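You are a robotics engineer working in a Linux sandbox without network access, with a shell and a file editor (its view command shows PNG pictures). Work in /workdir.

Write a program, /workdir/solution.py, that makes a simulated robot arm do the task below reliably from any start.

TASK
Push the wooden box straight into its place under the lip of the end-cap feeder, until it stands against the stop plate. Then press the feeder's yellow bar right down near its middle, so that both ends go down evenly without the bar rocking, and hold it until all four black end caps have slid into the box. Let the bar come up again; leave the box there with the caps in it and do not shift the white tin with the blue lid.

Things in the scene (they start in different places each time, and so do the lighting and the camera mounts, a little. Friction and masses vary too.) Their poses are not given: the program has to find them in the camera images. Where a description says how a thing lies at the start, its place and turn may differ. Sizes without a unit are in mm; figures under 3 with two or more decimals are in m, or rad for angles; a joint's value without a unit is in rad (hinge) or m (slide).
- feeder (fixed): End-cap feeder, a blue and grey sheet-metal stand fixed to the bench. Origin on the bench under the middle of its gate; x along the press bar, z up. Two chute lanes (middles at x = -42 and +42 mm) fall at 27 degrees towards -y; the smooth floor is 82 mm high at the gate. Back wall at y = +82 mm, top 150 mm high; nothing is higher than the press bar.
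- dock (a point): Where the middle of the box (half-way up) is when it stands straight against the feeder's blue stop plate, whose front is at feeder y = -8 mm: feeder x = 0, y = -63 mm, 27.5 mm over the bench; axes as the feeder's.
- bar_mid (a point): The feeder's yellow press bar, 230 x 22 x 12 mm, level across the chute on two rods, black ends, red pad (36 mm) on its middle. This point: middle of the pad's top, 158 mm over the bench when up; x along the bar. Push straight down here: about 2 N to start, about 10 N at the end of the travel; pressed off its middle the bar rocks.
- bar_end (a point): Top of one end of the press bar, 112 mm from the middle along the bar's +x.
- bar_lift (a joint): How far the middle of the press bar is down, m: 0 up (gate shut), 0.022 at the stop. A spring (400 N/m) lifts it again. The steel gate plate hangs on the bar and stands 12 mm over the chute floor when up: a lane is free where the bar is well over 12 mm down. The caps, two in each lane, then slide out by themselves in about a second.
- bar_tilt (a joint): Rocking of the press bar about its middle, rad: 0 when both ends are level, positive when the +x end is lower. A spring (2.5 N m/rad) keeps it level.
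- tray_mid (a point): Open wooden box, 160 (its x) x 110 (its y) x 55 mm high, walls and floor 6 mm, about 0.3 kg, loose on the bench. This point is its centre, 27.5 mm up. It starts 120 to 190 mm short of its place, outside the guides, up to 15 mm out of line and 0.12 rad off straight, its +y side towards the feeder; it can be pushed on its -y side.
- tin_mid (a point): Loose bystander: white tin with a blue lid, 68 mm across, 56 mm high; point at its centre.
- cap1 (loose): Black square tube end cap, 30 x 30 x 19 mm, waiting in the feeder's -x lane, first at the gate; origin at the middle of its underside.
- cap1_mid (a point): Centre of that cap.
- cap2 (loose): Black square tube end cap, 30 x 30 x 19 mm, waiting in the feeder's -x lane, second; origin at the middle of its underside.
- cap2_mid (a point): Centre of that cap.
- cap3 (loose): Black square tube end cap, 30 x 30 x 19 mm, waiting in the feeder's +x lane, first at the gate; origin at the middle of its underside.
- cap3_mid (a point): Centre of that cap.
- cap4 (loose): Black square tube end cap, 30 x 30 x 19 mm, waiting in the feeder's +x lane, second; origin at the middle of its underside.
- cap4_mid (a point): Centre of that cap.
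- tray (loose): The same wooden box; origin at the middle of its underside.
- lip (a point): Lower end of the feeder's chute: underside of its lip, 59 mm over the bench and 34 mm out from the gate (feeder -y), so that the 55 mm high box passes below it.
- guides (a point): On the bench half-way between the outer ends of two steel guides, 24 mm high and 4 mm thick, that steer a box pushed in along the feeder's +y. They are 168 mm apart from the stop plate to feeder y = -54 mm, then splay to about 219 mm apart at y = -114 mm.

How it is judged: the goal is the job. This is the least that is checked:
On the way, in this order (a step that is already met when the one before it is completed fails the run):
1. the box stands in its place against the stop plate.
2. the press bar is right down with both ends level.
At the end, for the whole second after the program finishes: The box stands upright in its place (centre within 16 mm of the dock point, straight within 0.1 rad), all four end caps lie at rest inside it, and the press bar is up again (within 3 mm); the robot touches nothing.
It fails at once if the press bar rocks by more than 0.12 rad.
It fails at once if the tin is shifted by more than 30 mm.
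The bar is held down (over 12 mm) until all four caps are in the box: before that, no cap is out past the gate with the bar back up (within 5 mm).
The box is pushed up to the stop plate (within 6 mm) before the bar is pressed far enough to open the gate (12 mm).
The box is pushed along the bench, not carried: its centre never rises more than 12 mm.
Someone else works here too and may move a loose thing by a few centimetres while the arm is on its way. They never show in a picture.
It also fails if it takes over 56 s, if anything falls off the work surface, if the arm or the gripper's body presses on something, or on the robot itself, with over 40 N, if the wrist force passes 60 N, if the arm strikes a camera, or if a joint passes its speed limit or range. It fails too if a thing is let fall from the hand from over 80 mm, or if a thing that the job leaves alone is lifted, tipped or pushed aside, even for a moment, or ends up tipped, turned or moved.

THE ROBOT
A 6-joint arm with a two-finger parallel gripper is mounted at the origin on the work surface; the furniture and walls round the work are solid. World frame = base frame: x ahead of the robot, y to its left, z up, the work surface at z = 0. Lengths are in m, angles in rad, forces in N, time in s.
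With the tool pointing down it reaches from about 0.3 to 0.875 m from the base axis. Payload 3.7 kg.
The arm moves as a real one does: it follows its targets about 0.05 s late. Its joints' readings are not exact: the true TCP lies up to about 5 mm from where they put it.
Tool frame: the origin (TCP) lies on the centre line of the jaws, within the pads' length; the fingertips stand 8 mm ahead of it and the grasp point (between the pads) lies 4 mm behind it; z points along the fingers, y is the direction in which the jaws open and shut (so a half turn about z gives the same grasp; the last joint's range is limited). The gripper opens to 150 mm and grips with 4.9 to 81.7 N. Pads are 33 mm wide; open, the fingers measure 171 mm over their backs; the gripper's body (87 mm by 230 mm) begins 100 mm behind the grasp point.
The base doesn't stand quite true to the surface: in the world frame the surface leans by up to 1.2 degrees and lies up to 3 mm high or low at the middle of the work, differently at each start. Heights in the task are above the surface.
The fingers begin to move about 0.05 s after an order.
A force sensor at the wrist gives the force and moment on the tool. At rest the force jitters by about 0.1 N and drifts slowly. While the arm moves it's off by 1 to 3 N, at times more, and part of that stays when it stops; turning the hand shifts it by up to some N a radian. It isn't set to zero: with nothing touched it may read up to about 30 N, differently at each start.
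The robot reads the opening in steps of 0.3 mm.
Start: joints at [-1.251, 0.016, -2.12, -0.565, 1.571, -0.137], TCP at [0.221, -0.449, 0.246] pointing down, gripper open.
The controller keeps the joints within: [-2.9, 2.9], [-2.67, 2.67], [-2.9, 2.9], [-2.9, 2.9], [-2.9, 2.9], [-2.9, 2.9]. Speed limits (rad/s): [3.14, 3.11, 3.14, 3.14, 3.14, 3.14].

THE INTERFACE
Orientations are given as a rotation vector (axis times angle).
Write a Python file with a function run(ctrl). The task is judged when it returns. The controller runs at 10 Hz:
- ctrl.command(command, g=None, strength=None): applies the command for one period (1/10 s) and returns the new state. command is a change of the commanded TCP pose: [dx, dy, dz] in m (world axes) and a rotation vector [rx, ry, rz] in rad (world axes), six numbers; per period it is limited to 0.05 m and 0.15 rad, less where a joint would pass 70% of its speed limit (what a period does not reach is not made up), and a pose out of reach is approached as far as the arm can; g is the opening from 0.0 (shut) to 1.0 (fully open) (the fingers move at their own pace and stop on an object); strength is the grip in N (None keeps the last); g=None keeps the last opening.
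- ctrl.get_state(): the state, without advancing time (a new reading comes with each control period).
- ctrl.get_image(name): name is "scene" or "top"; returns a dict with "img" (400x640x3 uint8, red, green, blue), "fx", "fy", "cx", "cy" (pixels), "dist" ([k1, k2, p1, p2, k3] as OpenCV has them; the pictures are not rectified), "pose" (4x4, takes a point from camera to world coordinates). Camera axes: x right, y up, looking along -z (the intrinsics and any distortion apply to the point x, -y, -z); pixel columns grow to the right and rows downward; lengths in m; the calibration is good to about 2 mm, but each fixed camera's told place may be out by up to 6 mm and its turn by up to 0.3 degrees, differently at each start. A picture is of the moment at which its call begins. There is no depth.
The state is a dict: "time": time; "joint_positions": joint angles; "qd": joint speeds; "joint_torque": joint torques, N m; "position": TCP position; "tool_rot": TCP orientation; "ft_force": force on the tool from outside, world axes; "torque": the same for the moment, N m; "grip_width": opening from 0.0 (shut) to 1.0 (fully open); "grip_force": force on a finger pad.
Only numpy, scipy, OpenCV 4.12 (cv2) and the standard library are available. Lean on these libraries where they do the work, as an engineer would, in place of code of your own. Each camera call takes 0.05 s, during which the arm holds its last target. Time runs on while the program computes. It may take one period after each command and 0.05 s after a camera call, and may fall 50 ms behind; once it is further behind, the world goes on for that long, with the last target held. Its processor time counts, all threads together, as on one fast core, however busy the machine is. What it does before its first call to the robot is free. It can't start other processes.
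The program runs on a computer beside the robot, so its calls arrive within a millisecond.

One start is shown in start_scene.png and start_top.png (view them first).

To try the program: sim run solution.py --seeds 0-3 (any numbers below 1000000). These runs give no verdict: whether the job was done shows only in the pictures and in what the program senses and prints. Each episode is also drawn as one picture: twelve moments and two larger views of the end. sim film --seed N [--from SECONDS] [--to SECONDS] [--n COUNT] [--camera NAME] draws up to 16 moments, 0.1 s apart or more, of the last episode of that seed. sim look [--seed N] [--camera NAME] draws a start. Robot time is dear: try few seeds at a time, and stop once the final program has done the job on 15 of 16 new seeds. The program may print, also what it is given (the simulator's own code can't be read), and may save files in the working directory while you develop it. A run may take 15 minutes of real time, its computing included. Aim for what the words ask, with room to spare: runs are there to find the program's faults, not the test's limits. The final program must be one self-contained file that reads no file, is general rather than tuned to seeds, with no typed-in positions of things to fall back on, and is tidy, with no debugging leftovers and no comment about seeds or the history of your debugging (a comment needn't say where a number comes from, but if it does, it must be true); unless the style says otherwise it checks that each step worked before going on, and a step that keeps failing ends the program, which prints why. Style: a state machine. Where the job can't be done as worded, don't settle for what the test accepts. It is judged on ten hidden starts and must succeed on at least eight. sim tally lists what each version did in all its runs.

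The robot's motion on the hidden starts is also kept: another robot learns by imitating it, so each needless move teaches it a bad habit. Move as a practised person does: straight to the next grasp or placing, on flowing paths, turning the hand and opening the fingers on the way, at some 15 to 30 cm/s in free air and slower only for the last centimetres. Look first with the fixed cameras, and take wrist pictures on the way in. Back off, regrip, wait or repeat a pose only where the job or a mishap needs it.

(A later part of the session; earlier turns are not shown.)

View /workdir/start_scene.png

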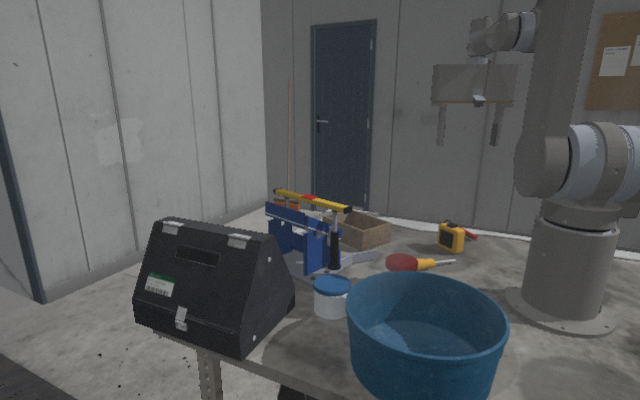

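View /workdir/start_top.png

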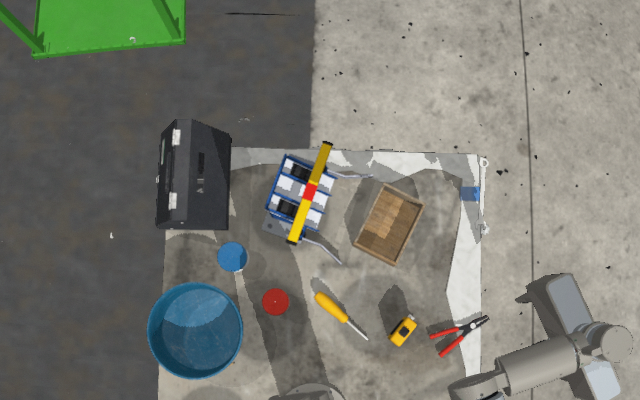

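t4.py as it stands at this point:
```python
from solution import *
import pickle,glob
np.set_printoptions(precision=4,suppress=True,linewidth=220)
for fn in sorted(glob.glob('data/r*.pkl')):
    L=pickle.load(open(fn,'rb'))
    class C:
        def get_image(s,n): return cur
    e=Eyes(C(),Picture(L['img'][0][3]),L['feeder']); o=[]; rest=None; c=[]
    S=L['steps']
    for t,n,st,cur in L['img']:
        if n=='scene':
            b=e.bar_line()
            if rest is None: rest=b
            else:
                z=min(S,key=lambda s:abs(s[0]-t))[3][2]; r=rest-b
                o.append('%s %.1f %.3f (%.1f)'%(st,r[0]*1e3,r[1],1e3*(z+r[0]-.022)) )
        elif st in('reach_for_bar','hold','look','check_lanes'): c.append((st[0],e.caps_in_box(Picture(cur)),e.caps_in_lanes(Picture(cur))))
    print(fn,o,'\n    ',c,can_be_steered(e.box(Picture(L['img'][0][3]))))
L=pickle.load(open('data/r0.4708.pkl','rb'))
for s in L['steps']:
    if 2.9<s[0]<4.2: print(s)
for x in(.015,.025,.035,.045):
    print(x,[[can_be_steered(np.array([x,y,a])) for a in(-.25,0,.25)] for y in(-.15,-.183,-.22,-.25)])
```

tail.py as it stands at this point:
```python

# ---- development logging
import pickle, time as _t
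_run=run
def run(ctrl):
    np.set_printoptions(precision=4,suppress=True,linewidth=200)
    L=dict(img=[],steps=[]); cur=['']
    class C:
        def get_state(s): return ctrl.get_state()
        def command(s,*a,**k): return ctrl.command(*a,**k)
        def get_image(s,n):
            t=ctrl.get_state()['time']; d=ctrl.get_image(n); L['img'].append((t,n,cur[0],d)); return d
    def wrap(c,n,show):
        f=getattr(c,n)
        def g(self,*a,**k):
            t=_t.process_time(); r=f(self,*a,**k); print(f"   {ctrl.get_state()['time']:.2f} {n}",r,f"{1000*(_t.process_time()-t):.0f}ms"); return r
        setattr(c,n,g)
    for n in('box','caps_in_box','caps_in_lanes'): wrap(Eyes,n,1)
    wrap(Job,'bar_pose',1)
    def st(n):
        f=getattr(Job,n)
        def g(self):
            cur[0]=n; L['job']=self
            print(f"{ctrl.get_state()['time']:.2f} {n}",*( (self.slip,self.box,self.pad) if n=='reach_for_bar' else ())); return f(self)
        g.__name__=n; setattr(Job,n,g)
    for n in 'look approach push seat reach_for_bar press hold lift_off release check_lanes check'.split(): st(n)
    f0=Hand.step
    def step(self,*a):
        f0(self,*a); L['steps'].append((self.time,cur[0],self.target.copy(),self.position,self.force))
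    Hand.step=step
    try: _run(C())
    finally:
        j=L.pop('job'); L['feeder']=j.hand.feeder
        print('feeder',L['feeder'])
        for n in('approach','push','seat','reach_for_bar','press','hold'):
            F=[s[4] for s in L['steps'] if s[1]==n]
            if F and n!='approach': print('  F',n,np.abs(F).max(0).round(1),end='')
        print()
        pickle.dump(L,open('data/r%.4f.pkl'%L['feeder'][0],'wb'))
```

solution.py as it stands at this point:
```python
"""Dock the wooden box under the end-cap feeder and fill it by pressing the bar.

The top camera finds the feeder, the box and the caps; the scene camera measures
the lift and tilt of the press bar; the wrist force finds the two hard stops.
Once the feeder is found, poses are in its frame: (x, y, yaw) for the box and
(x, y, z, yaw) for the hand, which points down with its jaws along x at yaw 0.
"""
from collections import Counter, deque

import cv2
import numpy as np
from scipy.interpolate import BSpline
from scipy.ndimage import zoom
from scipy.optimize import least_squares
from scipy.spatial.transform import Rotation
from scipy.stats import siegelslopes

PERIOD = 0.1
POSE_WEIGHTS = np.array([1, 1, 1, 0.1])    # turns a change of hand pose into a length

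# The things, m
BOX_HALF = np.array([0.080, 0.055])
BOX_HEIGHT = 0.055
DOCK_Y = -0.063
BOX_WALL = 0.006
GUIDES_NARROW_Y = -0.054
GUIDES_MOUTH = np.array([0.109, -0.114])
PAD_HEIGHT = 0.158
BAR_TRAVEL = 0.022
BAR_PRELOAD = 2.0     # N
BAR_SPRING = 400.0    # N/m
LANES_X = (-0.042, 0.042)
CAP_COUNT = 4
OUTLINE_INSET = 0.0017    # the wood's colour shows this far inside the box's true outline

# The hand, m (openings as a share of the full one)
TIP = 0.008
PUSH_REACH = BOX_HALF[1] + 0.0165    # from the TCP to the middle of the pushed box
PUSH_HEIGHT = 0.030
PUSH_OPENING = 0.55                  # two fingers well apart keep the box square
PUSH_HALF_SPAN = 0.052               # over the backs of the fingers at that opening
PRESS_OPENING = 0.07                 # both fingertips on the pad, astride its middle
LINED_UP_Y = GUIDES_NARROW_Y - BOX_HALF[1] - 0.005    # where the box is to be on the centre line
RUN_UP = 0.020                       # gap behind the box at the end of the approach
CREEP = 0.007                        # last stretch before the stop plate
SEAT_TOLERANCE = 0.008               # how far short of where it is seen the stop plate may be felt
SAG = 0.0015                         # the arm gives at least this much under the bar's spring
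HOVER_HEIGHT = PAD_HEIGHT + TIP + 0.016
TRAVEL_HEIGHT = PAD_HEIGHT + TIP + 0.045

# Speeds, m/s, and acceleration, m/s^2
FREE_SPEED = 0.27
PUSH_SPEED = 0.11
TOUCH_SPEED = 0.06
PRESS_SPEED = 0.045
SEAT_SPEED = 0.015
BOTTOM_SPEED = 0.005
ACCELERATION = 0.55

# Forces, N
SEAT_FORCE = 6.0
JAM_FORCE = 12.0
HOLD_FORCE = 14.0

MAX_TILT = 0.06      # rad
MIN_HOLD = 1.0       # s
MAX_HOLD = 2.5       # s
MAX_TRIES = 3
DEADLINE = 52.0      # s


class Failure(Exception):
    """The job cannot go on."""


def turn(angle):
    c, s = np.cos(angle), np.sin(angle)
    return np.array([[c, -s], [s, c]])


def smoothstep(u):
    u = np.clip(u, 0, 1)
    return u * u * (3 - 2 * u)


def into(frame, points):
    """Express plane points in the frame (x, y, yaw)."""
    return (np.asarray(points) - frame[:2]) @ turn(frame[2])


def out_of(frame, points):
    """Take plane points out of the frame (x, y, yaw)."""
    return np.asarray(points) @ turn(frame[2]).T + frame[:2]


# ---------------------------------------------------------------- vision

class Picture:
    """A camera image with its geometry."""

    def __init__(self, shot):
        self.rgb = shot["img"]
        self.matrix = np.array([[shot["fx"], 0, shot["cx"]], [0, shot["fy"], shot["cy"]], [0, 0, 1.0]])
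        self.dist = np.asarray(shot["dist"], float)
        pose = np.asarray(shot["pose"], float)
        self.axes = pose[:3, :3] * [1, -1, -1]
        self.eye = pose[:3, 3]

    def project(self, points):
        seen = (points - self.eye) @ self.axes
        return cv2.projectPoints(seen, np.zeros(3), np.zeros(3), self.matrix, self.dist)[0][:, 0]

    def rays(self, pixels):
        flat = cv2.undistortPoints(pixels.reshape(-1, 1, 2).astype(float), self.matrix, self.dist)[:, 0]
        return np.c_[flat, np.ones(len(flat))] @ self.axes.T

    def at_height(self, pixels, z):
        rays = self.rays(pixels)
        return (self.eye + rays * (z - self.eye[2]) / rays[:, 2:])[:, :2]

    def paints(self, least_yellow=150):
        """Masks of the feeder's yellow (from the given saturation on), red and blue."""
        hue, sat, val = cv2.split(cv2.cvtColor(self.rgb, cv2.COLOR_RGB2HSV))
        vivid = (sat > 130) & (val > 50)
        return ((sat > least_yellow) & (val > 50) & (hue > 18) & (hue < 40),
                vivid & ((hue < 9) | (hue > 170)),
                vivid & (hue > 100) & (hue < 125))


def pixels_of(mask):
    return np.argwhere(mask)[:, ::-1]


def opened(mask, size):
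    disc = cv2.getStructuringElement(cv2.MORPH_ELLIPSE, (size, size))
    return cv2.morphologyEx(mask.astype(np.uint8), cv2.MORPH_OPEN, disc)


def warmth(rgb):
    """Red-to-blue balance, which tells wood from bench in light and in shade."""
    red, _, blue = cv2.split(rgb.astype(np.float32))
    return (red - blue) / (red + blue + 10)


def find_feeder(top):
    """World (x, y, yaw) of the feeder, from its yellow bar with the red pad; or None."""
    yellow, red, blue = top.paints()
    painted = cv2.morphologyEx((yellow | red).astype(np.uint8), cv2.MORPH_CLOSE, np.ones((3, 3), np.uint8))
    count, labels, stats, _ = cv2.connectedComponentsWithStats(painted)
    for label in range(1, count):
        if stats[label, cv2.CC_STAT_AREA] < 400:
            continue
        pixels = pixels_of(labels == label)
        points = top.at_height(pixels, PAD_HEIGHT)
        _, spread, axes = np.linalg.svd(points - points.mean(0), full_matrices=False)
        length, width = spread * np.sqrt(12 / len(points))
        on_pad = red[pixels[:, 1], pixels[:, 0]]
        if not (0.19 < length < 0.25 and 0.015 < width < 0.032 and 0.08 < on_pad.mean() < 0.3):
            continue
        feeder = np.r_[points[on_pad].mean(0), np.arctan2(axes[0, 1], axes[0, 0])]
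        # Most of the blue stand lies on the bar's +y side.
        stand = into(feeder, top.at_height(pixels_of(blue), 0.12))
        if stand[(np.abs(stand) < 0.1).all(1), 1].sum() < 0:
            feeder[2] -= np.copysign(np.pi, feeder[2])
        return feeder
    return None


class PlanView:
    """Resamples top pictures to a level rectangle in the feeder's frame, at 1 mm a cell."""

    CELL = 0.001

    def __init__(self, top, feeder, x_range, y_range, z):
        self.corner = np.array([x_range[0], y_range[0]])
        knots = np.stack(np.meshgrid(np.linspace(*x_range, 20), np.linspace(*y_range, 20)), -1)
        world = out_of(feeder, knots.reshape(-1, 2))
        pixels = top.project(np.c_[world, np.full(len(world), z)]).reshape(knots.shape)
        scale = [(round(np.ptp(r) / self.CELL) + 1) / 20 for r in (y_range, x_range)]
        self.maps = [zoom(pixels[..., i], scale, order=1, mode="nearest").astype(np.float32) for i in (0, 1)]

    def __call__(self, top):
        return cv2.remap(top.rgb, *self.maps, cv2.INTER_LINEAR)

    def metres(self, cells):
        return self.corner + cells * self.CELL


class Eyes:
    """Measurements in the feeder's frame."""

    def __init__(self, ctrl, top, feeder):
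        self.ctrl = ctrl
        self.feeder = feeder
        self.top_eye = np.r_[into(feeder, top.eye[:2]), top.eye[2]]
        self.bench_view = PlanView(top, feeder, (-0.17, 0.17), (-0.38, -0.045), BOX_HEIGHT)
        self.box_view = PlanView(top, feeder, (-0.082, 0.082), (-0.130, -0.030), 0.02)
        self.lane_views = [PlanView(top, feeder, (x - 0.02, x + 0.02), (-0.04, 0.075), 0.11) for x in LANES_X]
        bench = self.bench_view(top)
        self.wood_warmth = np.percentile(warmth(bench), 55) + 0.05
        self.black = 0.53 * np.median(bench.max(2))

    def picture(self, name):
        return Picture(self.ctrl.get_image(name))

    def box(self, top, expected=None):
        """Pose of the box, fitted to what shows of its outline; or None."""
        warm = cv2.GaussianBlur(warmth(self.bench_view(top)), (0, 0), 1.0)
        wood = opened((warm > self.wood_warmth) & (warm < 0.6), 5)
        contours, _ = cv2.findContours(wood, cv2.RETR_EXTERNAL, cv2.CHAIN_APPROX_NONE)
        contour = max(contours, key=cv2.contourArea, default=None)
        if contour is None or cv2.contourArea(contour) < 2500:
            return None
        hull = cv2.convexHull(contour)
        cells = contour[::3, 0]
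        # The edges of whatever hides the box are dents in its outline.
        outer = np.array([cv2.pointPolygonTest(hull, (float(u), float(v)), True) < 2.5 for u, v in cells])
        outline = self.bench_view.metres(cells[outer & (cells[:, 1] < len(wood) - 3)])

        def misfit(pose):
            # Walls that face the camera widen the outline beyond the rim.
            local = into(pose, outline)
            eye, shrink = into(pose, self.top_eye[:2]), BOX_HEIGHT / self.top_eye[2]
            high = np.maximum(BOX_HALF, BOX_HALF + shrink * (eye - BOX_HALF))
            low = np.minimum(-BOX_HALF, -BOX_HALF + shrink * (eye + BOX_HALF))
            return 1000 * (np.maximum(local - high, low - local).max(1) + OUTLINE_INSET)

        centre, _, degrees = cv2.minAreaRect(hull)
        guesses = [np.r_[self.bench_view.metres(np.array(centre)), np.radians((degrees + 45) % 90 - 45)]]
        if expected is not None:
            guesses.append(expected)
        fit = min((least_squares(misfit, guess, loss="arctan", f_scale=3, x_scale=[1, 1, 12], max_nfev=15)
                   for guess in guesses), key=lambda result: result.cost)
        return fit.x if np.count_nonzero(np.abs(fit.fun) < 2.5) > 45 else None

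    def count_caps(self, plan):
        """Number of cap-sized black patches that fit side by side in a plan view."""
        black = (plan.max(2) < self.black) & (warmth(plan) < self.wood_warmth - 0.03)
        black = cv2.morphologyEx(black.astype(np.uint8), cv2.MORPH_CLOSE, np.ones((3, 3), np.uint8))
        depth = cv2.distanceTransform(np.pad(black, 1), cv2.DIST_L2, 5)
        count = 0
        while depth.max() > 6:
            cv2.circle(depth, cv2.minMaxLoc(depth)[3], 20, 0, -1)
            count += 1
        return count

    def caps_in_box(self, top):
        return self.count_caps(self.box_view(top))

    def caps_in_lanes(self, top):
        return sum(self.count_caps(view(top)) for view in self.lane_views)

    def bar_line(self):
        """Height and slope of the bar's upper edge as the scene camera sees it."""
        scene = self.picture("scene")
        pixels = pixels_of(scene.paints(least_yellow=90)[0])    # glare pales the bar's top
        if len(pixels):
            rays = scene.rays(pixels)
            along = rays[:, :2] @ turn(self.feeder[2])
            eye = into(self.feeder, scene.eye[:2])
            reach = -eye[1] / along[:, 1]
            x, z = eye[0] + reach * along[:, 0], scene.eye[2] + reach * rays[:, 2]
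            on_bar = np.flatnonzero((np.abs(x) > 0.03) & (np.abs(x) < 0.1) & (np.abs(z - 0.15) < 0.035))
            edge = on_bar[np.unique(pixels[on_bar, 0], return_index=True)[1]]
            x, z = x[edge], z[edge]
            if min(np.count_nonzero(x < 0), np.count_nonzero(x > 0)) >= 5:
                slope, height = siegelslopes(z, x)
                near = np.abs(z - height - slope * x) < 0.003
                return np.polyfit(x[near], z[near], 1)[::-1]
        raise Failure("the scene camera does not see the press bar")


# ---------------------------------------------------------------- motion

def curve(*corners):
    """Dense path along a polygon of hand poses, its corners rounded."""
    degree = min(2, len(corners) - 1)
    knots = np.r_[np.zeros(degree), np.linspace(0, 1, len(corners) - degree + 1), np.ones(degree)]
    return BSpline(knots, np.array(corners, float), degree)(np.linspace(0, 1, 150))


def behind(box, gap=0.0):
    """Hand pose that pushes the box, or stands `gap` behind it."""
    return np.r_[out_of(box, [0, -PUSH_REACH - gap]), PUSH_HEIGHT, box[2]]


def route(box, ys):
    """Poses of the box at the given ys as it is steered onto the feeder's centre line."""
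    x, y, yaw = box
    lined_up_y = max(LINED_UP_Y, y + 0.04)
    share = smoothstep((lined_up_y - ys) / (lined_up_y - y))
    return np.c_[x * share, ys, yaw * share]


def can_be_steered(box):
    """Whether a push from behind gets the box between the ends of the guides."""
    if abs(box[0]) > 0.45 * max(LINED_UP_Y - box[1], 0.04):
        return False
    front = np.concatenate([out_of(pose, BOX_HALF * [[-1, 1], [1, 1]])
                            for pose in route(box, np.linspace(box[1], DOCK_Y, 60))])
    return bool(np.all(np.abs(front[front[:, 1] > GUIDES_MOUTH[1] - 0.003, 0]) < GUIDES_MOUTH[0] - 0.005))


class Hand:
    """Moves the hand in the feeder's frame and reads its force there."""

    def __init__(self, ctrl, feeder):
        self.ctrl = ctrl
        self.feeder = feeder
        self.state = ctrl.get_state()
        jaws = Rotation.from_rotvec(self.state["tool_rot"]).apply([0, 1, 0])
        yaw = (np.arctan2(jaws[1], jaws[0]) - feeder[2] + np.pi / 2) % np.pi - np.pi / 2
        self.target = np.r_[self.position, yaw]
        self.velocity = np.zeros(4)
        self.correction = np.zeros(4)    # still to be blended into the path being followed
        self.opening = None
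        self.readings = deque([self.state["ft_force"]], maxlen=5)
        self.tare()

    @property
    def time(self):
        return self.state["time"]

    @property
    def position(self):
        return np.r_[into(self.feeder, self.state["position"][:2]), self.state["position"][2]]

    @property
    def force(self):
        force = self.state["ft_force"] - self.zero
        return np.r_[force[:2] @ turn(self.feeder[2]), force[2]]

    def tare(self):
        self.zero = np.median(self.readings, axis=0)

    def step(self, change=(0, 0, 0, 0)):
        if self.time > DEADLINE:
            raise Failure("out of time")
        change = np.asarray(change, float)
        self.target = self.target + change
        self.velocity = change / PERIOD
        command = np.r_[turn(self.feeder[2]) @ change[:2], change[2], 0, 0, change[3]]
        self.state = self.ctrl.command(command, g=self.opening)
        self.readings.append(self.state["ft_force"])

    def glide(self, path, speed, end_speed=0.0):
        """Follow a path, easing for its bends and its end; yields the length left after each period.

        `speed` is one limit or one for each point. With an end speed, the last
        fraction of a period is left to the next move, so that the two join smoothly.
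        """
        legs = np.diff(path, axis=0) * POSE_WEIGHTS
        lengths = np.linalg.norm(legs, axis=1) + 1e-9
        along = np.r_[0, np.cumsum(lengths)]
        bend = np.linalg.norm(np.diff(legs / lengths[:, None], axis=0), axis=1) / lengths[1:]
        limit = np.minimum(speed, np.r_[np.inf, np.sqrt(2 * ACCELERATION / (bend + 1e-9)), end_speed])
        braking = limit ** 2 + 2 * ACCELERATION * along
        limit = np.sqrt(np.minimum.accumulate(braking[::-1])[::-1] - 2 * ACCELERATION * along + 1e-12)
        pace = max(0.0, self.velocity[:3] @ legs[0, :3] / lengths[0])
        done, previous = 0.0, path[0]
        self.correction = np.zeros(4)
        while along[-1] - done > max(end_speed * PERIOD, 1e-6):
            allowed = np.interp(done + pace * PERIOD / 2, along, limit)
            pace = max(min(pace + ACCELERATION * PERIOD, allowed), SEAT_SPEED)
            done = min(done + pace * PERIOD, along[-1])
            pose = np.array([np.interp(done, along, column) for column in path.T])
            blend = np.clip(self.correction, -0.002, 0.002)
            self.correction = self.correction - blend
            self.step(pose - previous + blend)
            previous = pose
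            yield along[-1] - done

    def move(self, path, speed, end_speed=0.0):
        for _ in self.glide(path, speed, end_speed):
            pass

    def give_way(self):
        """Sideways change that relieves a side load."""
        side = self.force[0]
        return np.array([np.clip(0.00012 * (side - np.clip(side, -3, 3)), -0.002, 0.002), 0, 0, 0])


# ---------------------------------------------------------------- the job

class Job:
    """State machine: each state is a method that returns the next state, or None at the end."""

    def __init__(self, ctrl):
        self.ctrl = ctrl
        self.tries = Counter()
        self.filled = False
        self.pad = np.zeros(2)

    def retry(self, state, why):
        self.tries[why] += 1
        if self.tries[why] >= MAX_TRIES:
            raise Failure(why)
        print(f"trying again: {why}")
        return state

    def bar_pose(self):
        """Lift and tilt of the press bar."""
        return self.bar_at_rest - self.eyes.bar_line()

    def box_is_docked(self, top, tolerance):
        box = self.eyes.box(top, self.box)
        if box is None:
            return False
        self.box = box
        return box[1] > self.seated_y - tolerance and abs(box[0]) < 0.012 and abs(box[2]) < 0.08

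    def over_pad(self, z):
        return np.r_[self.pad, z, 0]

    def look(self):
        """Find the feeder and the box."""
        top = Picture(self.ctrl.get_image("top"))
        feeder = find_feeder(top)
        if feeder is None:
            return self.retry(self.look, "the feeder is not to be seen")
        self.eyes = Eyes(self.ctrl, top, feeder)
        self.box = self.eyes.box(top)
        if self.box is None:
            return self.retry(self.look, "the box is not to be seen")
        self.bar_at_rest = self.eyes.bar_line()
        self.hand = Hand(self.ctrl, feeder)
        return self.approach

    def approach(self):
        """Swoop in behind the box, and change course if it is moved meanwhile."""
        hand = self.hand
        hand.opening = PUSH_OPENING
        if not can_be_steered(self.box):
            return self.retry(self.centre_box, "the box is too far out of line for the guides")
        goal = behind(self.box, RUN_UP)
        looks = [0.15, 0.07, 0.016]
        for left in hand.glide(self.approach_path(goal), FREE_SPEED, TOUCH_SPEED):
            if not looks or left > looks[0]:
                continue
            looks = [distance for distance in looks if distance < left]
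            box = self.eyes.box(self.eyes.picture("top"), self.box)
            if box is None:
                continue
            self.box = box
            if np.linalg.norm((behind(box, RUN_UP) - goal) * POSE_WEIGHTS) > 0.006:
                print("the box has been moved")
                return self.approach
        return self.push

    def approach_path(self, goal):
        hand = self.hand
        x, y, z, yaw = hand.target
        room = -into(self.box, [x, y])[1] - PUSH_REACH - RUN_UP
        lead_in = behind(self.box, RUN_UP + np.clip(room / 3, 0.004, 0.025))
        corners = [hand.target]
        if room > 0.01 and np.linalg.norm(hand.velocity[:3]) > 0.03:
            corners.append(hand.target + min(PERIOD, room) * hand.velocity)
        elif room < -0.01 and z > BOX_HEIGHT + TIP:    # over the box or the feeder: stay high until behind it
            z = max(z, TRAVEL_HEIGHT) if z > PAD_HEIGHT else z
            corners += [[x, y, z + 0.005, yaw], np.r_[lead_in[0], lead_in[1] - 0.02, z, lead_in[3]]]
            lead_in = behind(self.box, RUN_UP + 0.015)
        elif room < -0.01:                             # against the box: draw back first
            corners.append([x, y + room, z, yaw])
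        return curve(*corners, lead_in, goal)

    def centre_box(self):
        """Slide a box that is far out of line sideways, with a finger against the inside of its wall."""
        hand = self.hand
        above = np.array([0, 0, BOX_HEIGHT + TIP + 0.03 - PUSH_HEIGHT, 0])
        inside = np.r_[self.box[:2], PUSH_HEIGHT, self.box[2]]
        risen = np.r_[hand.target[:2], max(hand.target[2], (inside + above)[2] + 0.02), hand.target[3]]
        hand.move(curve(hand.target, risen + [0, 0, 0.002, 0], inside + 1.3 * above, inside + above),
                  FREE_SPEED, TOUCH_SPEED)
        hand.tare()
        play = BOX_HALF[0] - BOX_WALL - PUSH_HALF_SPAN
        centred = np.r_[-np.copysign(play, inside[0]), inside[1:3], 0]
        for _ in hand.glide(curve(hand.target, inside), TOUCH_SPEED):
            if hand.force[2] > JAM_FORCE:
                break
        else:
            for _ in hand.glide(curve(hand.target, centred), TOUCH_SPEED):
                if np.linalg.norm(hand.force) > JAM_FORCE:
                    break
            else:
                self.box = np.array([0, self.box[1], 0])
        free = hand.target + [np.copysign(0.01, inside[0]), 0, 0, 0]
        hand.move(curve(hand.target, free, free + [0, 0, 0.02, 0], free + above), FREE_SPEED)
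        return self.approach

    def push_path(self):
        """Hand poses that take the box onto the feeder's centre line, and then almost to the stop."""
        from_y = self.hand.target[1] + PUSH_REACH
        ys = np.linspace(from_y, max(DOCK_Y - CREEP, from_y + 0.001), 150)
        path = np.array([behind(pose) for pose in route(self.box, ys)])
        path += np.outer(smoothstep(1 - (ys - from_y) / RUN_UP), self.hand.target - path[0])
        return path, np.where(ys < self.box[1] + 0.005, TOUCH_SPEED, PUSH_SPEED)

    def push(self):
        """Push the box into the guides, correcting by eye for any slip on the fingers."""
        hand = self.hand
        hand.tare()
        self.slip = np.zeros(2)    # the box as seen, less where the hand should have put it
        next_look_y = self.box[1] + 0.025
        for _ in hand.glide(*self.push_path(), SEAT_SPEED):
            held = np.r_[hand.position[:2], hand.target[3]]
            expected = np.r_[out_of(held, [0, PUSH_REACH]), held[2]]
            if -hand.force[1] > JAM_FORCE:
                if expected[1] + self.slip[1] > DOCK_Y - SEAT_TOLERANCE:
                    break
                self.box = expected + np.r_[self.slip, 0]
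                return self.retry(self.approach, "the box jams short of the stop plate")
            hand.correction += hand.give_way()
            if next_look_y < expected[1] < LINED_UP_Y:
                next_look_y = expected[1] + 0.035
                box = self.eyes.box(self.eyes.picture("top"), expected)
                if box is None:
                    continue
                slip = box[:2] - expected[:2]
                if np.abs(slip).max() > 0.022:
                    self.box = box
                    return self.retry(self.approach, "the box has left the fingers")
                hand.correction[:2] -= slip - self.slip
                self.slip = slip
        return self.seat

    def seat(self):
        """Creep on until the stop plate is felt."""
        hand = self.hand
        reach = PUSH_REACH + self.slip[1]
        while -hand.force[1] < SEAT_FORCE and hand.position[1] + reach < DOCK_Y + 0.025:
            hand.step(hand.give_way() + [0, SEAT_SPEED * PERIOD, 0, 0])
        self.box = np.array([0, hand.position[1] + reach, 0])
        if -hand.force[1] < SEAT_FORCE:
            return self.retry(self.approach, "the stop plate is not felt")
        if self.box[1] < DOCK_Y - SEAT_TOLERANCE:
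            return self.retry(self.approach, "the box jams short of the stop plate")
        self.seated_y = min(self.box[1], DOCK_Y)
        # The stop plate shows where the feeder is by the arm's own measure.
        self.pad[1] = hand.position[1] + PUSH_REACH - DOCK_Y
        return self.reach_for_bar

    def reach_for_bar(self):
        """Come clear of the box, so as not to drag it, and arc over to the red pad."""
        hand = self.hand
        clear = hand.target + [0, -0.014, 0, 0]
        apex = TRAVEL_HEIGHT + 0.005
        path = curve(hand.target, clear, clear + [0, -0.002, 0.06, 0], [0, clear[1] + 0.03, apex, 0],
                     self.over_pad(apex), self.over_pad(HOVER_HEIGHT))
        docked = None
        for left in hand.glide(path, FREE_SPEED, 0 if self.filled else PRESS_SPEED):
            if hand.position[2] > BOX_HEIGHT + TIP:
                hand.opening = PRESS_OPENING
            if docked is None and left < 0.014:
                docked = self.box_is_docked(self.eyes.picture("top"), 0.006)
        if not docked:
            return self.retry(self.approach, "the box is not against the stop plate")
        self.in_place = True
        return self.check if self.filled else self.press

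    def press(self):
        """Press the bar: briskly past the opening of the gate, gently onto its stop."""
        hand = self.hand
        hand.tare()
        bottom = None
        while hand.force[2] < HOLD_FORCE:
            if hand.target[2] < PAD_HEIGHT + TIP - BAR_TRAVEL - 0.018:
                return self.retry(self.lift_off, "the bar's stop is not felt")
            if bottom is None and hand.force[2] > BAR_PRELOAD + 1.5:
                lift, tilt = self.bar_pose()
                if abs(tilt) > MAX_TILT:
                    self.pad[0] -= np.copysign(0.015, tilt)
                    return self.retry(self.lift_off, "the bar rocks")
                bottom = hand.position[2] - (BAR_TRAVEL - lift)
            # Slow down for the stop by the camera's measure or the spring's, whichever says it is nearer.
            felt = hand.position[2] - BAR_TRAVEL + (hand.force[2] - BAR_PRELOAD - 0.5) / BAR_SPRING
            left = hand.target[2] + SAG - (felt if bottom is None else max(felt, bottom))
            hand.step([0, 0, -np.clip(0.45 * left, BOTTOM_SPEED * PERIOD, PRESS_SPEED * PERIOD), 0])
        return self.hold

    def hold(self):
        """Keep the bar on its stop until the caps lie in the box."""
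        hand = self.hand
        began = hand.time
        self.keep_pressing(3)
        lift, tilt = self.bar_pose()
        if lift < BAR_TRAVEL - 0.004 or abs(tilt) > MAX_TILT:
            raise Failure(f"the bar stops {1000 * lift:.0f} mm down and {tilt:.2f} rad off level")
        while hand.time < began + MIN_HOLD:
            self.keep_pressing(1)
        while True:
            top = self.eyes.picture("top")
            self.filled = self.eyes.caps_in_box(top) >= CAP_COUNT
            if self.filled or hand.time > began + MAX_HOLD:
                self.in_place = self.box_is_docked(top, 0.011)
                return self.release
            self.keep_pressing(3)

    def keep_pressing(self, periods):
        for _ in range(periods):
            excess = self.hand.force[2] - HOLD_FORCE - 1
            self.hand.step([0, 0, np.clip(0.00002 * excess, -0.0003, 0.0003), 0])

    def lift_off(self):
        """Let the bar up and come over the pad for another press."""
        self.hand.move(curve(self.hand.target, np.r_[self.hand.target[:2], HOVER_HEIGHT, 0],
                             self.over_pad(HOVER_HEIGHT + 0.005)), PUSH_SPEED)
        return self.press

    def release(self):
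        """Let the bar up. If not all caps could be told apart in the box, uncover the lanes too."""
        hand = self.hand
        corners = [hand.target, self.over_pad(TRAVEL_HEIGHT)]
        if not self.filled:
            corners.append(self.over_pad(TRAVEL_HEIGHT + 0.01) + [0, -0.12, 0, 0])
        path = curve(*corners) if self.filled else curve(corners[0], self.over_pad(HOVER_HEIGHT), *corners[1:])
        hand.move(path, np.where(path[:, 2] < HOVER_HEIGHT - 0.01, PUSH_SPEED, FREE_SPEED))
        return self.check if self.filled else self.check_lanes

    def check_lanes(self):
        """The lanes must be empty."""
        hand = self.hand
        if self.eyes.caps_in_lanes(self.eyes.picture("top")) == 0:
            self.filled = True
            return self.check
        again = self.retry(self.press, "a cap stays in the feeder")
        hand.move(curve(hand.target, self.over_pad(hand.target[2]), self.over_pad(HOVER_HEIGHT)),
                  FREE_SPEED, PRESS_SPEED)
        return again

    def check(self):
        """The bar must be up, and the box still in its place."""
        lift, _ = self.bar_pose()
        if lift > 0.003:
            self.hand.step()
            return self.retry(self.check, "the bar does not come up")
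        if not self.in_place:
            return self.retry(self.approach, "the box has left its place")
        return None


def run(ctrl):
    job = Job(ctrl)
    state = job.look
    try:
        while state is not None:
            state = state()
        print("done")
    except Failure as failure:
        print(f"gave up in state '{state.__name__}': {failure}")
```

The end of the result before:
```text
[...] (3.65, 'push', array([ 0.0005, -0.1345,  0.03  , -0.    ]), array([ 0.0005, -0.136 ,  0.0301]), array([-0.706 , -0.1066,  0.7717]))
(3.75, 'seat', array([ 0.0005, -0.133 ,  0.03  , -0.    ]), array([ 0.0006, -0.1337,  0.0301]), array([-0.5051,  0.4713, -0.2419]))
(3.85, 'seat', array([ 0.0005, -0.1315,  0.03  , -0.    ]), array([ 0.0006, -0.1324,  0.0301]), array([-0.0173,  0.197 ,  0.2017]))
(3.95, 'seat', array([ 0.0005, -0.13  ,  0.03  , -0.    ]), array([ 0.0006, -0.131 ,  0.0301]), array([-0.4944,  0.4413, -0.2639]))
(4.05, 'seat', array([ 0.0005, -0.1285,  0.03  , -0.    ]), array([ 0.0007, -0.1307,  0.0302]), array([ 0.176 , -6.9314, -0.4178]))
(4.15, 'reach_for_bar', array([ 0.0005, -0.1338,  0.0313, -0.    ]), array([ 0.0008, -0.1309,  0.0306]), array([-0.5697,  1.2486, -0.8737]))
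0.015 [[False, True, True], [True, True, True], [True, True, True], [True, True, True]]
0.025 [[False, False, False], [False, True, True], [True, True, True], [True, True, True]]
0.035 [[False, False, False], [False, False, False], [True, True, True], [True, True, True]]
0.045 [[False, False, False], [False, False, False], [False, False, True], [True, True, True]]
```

```bash
cd /workdir; python3 - <<'E'
s=open('solution.py').read()
def rep(a,b):
    global s
    assert s.count(a)==1,(a,s.count(a))
    s=s.replace(a,b)
rep('''        pixels = pixels_of(scene.paints(least_yellow=90)[0])    # glare pales the bar's top
''','''        red, green, blue = cv2.split(scene.rgb.astype(np.float32))
        yellowness = np.minimum(red, green) - blue
        # Cutting at half the local strength keeps the edge in place in light and in shade.
        solid = yellowness > 0.5 * cv2.dilate(yellowness, np.ones((5, 1), np.uint8))
        pixels = pixels_of(solid & scene.paints(least_yellow=70)[0])    # glare pales the bar's top
''')
rep('''            allowed = np.interp(done + pace * PERIOD / 2, along, limit)
            pace = max(min(pace + ACCELERATION * PERIOD, allowed), SEAT_SPEED)
''','''            paces = np.linspace(SEAT_SPEED, pace + ACCELERATION * PERIOD, 100)
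            pace = paces[paces <= np.interp(done + paces * PERIOD / 2, along, limit)].max(initial=SEAT_SPEED)
''')
open('solution.py','w').write(s)
E
python3 t4.py | grep pkl;  python3 -c "
import pickle
for s in pickle.load(open('data/r0.4708.pkl','rb'))['steps']:
    if 1.7<s[0]<3: print(s)"
```

```text
data/r0.4597.pkl ['press 8.3 0.013 (147.4)', 'hold 22.8 0.007 (146.8)', 'check 1.2 -0.001 (188.7)'] 
data/r0.4687.pkl ['press 9.0 -0.000 (147.8)', 'hold 21.5 -0.012 (147.1)', 'check -0.2 -0.000 (187.0)'] 
data/r0.4695.pkl ['press 5.8 -0.001 (150.4)', 'hold 24.3 -0.004 (149.9)', 'check 0.9 -0.005 (188.1)'] 
data/r0.4708.pkl ['press 9.0 0.017 (143.2)', 'hold 22.1 0.010 (143.0)', 'check -0.2 -0.001 (198.6)'] 
data/r0.4888.pkl ['press 10.4 0.004 (148.8)', 'hold 25.1 -0.002 (148.7)', 'check 3.0 -0.002 (189.7)'] 
data/r0.4929.pkl ['press 9.7 -0.009 (148.5)', 'hold 22.6 -0.012 (148.5)', 'check 0.0 0.000 (199.0)', 'check 0.6 -0.002 (162.8)'] 
data/r0.4987.pkl ['press 6.8 -0.005 (150.1)', 'hold 22.9 -0.005 (149.4)', 'check 1.4 0.002 (188.7)'] 
data/r0.5000.pkl ['press 10.5 0.003 (144.8)'] 
data/r0.5071.pkl ['press 1.3 0.011 (146.2)', 'press 4.9 0.011 (145.8)', 'hold 22.5 0.005 (145.8)', 'check 0.4 0.002 (187.9)'] 
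data/r0.5102.pkl ['press 7.9 -0.006 (146.4)', 'hold 22.8 -0.005 (145.9)', 'check 1.2 -0.011 (188.1)'] 
data/r0.5108.pkl ['press 6.0 0.019 (146.2)', 'hold 23.9 0.021 (146.3)', 'check 1.4 0.001 (188.6)'] 
data/r0.5159.pkl ['press 6.2 -0.013 (146.2)', 'hold 22.4 -0.010 (145.4)', 'check -0.1 -0.004 (187.0)'] 
(1.85, 'approach', array([-0.029163  , -0.28289476,  0.03005359, -0.20869138]), array([-0.02933177, -0.28633255,  0.03128842]), array([ 0.12278517, -0.929184  ,  0.56787842]))
(1.95, 'push', array([-0.02835913, -0.27696168,  0.03004324, -0.20926971]), array([-0.02782099, -0.2805374 ,  0.03092037]), array([-0.47715107,  0.89118461, -0.78951922]))
(2.05, 'push', array([-0.0268226 , -0.27116343,  0.03002346, -0.21037515]), array([-0.02703577, -0.27432925,  0.03080392]), array([-0.3506222 ,  0.78390297, -0.44432742]))
(2.15, 'push', array([-0.02541133, -0.26533486,  0.03000529, -0.21139047]), array([-0.02582422, -0.26824193,  0.03081259]), array([ 0.0206436 ,  1.02176608, -0.81701205]))
(2.25, 'push', array([-0.02489675, -0.25936553,  0.03      , -0.21079962]), array([-0.02460922, -0.26231142,  0.03086505]), array([-0.38868471,  0.45910504, -0.11248673]))
(2.35, 'push', array([-0.02294677, -0.24870259,  0.03      , -0.19415783]), array([-0.02345531, -0.2544809 ,  0.03071516]), array([-0.7840793 , -7.57299825, -0.09841786]))
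(2.45, 'push', array([-0.01936663, -0.23876914,  0.03      , -0.16368608]), array([-0.02126985, -0.24350757,  0.03027454]), array([-0.39287722, -0.13232174,  0.46420625]))
(2.55, 'push', array([-0.01502803, -0.22935683,  0.03      , -0.12688006]), array([-0.01731577, -0.2334169 ,  0.02969154]), array([-0.42489311,  0.02572529,  1.05806327]))
(2.7, 'push', array([-0.01074986, -0.21810737,  0.03      , -0.08842909]), array([-0.01286405, -0.22362294,  0.02968342]), array([-0.61131807, -1.15977307,  1.05070417]))
(2.8, 'push', array([-0.00641516, -0.20668489,  0.03      , -0.05183536]), array([-0.00865705, -0.212265  ,  0.02969646]), array([ 1.87039537, -0.44326701, -0.48871422]))
(2.9, 'push', array([-0.00276346, -0.19478488,  0.03      , -0.02104112]), array([-0.00422785, -0.20017938,  0.02996811]), array([-0.16377318,  0.3707153 , -0.46606628]))
```

```bash
cd /workdir; python3 - <<'E'
s=open('solution.py').read()
def rep(a,b):
    global s
    assert s.count(a)==1,(a,s.count(a))
    s=s.replace(a,b)
rep("self.box[1] + 0.005,","self.box[1] + 0.010,")
rep("        while hand.time < began + MIN_HOLD:","        self.lift_at_stop = lift\n        while hand.time < began + MIN_HOLD:")
rep("        if lift > 0.003:","        if self.lift_at_stop - lift < BAR_TRAVEL - 0.003:")
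open('solution.py','w').write(s)
t=open('tail.py').read()
t=t.replace('''    L=dict(img=[],steps=[]); cur=['']
''','''    L=dict(img=[],steps=[]); cur=['']
    stale=ctrl.get_image('top'); top=Picture(stale); f=find_feeder(top); b=Eyes(ctrl,top,f).box(top)
    dx,dy,n_stale={0.4695:(.04,0,2),0.5159:(-.02,-.025,3),0.5071:(.027,.012,4),0.5108:(0,.035,4)}[min((0.4695,0.5159,0.5071,0.5108),key=lambda v:abs(v-f[0]))]
    print('SHIFT',b,dx,dy,n_stale)
    h=Hand(ctrl,f); home=h.target.copy(); h.opening=.55; i=np.r_[b[:2],.03,b[2]]; up=np.array([0,0,.1,0])
    h.move(curve(home,i+up*1.5,i+up*.6),.25); h.move(curve(h.target,i),.1)
    d=np.array([dx+np.sign(dx)*.022,dy+np.sign(dy)*.032,0,0]); h.move(curve(h.target,i+d),.06)
    h.move(curve(h.target,h.target-d*.2),.06); h.move(curve(h.target,h.target+up),.2); h.opening=1; h.move(curve(h.target,home),.25)
    left=[n_stale]
''').replace("d=ctrl.get_image(n);","d=ctrl.get_image(n); left[0]-=n=='top'; d=stale if n=='top' and left[0]>=0 else d;").replace("hold lift_off","hold centre_box lift_off").replace("data/r","data/s")
open('tail2.py','w').write(t)
E
cat solution.py tail2.py > dev2.py; sim run dev2.py --seeds 0-3
```

```text
seed 0: ran (21.85 s)
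  peaks (forces smoothed over 0.04 s; joint_speed as a share of its limit): {'wrist_N': 27.12, 'joint_speed': 0.41}
  printed:
    SHIFT [ 0.0052 -0.1925 -0.0631] 0.04 0 2
    6.45 look
       6.50 box [ 0.0052 -0.1925 -0.0631] 10ms
    6.55 approach
       7.40 box [ 0.0052 -0.1925 -0.0631] 9ms
       7.75 box [ 0.0448 -0.1924 -0.0644] 17ms
    the box has been moved
    7.75 approach
    trying again: the box is too far out of line for the guides
    7.75 centre_box
    11.75 approach
       12.10 box [-0.0005 -0.1894 -0.0055] 12ms
       12.45 box [-0.0007 -0.1902 -0.0051] 9ms
       12.80 box [-0.0008 -0.1902 -0.0053] 11ms
    12.90 push
       13.75 box [ 0.     -0.1625 -0.0153] 8ms
       14.20 box [ 0.001  -0.1183 -0.0104] 13ms
    14.70 seat
    15.30 reach_for_bar [ 0.0003 -0.    ] [ 0.     -0.0636  0.    ] [ 0.     -0.0006]
       16.75 box [ 0.0006 -0.0657 -0.0075] 9ms
    16.85 press
       17.50 bar_pose [0.0126 0.0007] 21ms
    18.70 hold
       19.05 bar_pose [ 0.0244 -0.0008] 14ms
       19.80 caps_in_box 4 4ms
       19.80 box [ 0.0006 -0.0674 -0.0059] 12ms
    19.80 release
    20.50 check
       20.55 bar_pose [ 0.001  -0.0023] 10ms
    done
    feeder [ 0.4695 -0.0672 -0.4357]
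      F push [0.8 1.3 1.7]  F seat [ 2.8 11.1  1.2]  F reach_for_bar [1.2 1.7 1.8]  F press [12.6  1.4 20.4]  F hold [13.7  2.1 22.2]
seed 1: ran (18.85 s)
  peaks (forces smoothed over 0.04 s; joint_speed as a share of its limit): {'wrist_N': 25.7, 'joint_speed': 0.34}
  printed:
    SHIFT [-0.0018 -0.1926 -0.1101] -0.02 -0.025 3
    7.65 look
       7.70 box [-0.0018 -0.1926 -0.1101] 6ms
    7.75 approach
       9.10 box [-0.0018 -0.1926 -0.1101] 11ms
       9.45 box [-0.0018 -0.1926 -0.1101] 8ms
       9.70 box [-0.0325 -0.2161  0.0208] 16ms
    the box has been moved
    9.70 approach
       9.85 box [-0.0295 -0.2096 -0.01  ] 11ms
    the box has been moved
    9.85 approach
       10.00 box [-0.0296 -0.2096 -0.0088] 11ms
    10.10 push
       10.95 box [-0.022  -0.1686 -0.0076] 8ms
       11.50 box [-0.002  -0.1249  0.0007] 12ms
    12.00 seat
    12.60 reach_for_bar [-0.0023  0.0065] [ 0.     -0.0633  0.    ] [ 0.     -0.0068]
       14.05 box [ 0.0001 -0.0665 -0.0036] 12ms
    14.15 press
       14.80 bar_pose [ 0.009  -0.0131] 12ms
    15.70 hold
       16.05 bar_pose [ 0.0223 -0.0072] 25ms
       16.80 caps_in_box 4 4ms
       16.80 box [ 0.0001 -0.0677 -0.0067] 10ms
    16.80 release
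    17.50 check
       17.55 bar_pose [-0.0001 -0.0023] 11ms
    done
    feeder [ 0.5159  0.0883 -0.131 ]
      F push [2.6 2.2 1.5]  F seat [0.9 7.7 1.2]  F reach_for_bar [1.4 1.5 1.5]  F press [13.2  3.3 19.6]  F hold [13.9  3.6 21.4]
seed 2: ran (23.25 s)
  peaks (forces smoothed over 0.04 s; joint_speed as a share of its limit): {'wrist_N': 27.93, 'joint_speed': 0.43}
  printed:
    SHIFT [-0.0002 -0.2047 -0.2261] 0.027 0.012 4
    7.15 look
       7.20 box [-0.0002 -0.2047 -0.2261] 11ms
    7.25 approach
       8.30 box [-0.0002 -0.2047 -0.2261] 8ms
       8.65 box [-0.0002 -0.2047 -0.2261] 7ms
       8.90 box [-0.0002 -0.2047 -0.2261] 9ms
    9.00 push
       9.75 box [ 0.0236 -0.179  -0.2212] 19ms
    trying again: the box has left the fingers
    9.75 approach
    trying again: the box is too far out of line for the guides
    9.75 centre_box
    13.45 approach
       13.80 box [ 0.0005 -0.1738 -0.0951] 13ms
    the box has been moved
    13.80 approach
       13.95 box [ 0.0003 -0.1737 -0.0974] 14ms
       14.40 box [ 0.0002 -0.1748 -0.0938] 12ms
       14.75 box [ 0.0002 -0.1749 -0.0938] 8ms
    14.85 push
       15.60 box [-0.     -0.1443 -0.0578] 8ms
    16.30 seat
    17.10 reach_for_bar [0.0004 0.0029] [ 0.     -0.0614  0.    ] [ 0.     -0.0013]
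       18.55 box [-0.0003 -0.0646  0.0012] 12ms
    18.65 press
       19.30 bar_pose [0.0089 0.0083] 12ms
    20.10 hold
       20.45 bar_pose [0.0226 0.0057] 12ms
       21.20 caps_in_box 4 3ms
       21.20 box [-0.0006 -0.0704  0.0013] 11ms
    21.20 release
    21.90 check
       21.95 bar_pose [-0.0003 -0.0004] 11ms
    done
    feeder [ 0.5071  0.0016 -0.4035]
      F push [0.9 2.  1.1]  F seat [ 2.4 10.9  4.4]  F reach_for_bar [1.4 2.3 2.3]  F press [12.7  4.  20.9]  F hold [13.9  4.6 23.1]
seed 3: ran (18.75 s)
  peaks (forces smoothed over 0.04 s; joint_speed as a share of its limit): {'wrist_N': 25.83, 'joint_speed': 0.37}
  printed:
    SHIFT [-0.0117 -0.225  -0.2062] 0 0.035 4
    7.55 look
       7.60 box [-0.0117 -0.225  -0.2062] 8ms
    7.65 approach
       8.80 box [-0.0117 -0.225  -0.2062] 10ms
       9.15 box [-0.0117 -0.225  -0.2062] 9ms
       9.40 box [-0.0117 -0.225  -0.2062] 12ms
    9.50 push
       10.35 box [-0.0115 -0.1937 -0.1746] 12ms
       10.80 box [-0.0041 -0.1509 -0.0444] 17ms
    11.60 seat
    12.30 reach_for_bar [-0.0031 -0.0056] [ 0.     -0.0627  0.    ] [0.     0.0059]
       13.75 box [-0.0006 -0.0652 -0.0068] 13ms
    13.85 press
       14.50 bar_pose [0.0085 0.0201] 13ms
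    15.60 hold
       15.95 bar_pose [0.024  0.0219] 25ms
       16.70 caps_in_box 4 3ms
       16.70 box [-0.0005 -0.068  -0.0062] 11ms
    16.70 release
    17.40 check
       17.45 bar_pose [0.0015 0.0015] 13ms
    done
    feeder [ 0.5108  0.067  -0.201 ]
      F push [1.8 1.6 0.9]  F seat [3.5 9.9 3.7]  F reach_for_bar [1.2 2.6 2.2]  F press [10.4  3.1 20.5]  F hold [11.4  3.7 22.4]
seed 0 drawn, picture: /workdir/pics/film_19_0.png
seed 1 drawn, picture: /workdir/pics/film_19_1.png
seed 2 drawn, picture: /workdir/pics/film_19_2.png
seed 3 drawn, picture: /workdir/pics/film_19_3.png
4 run
```

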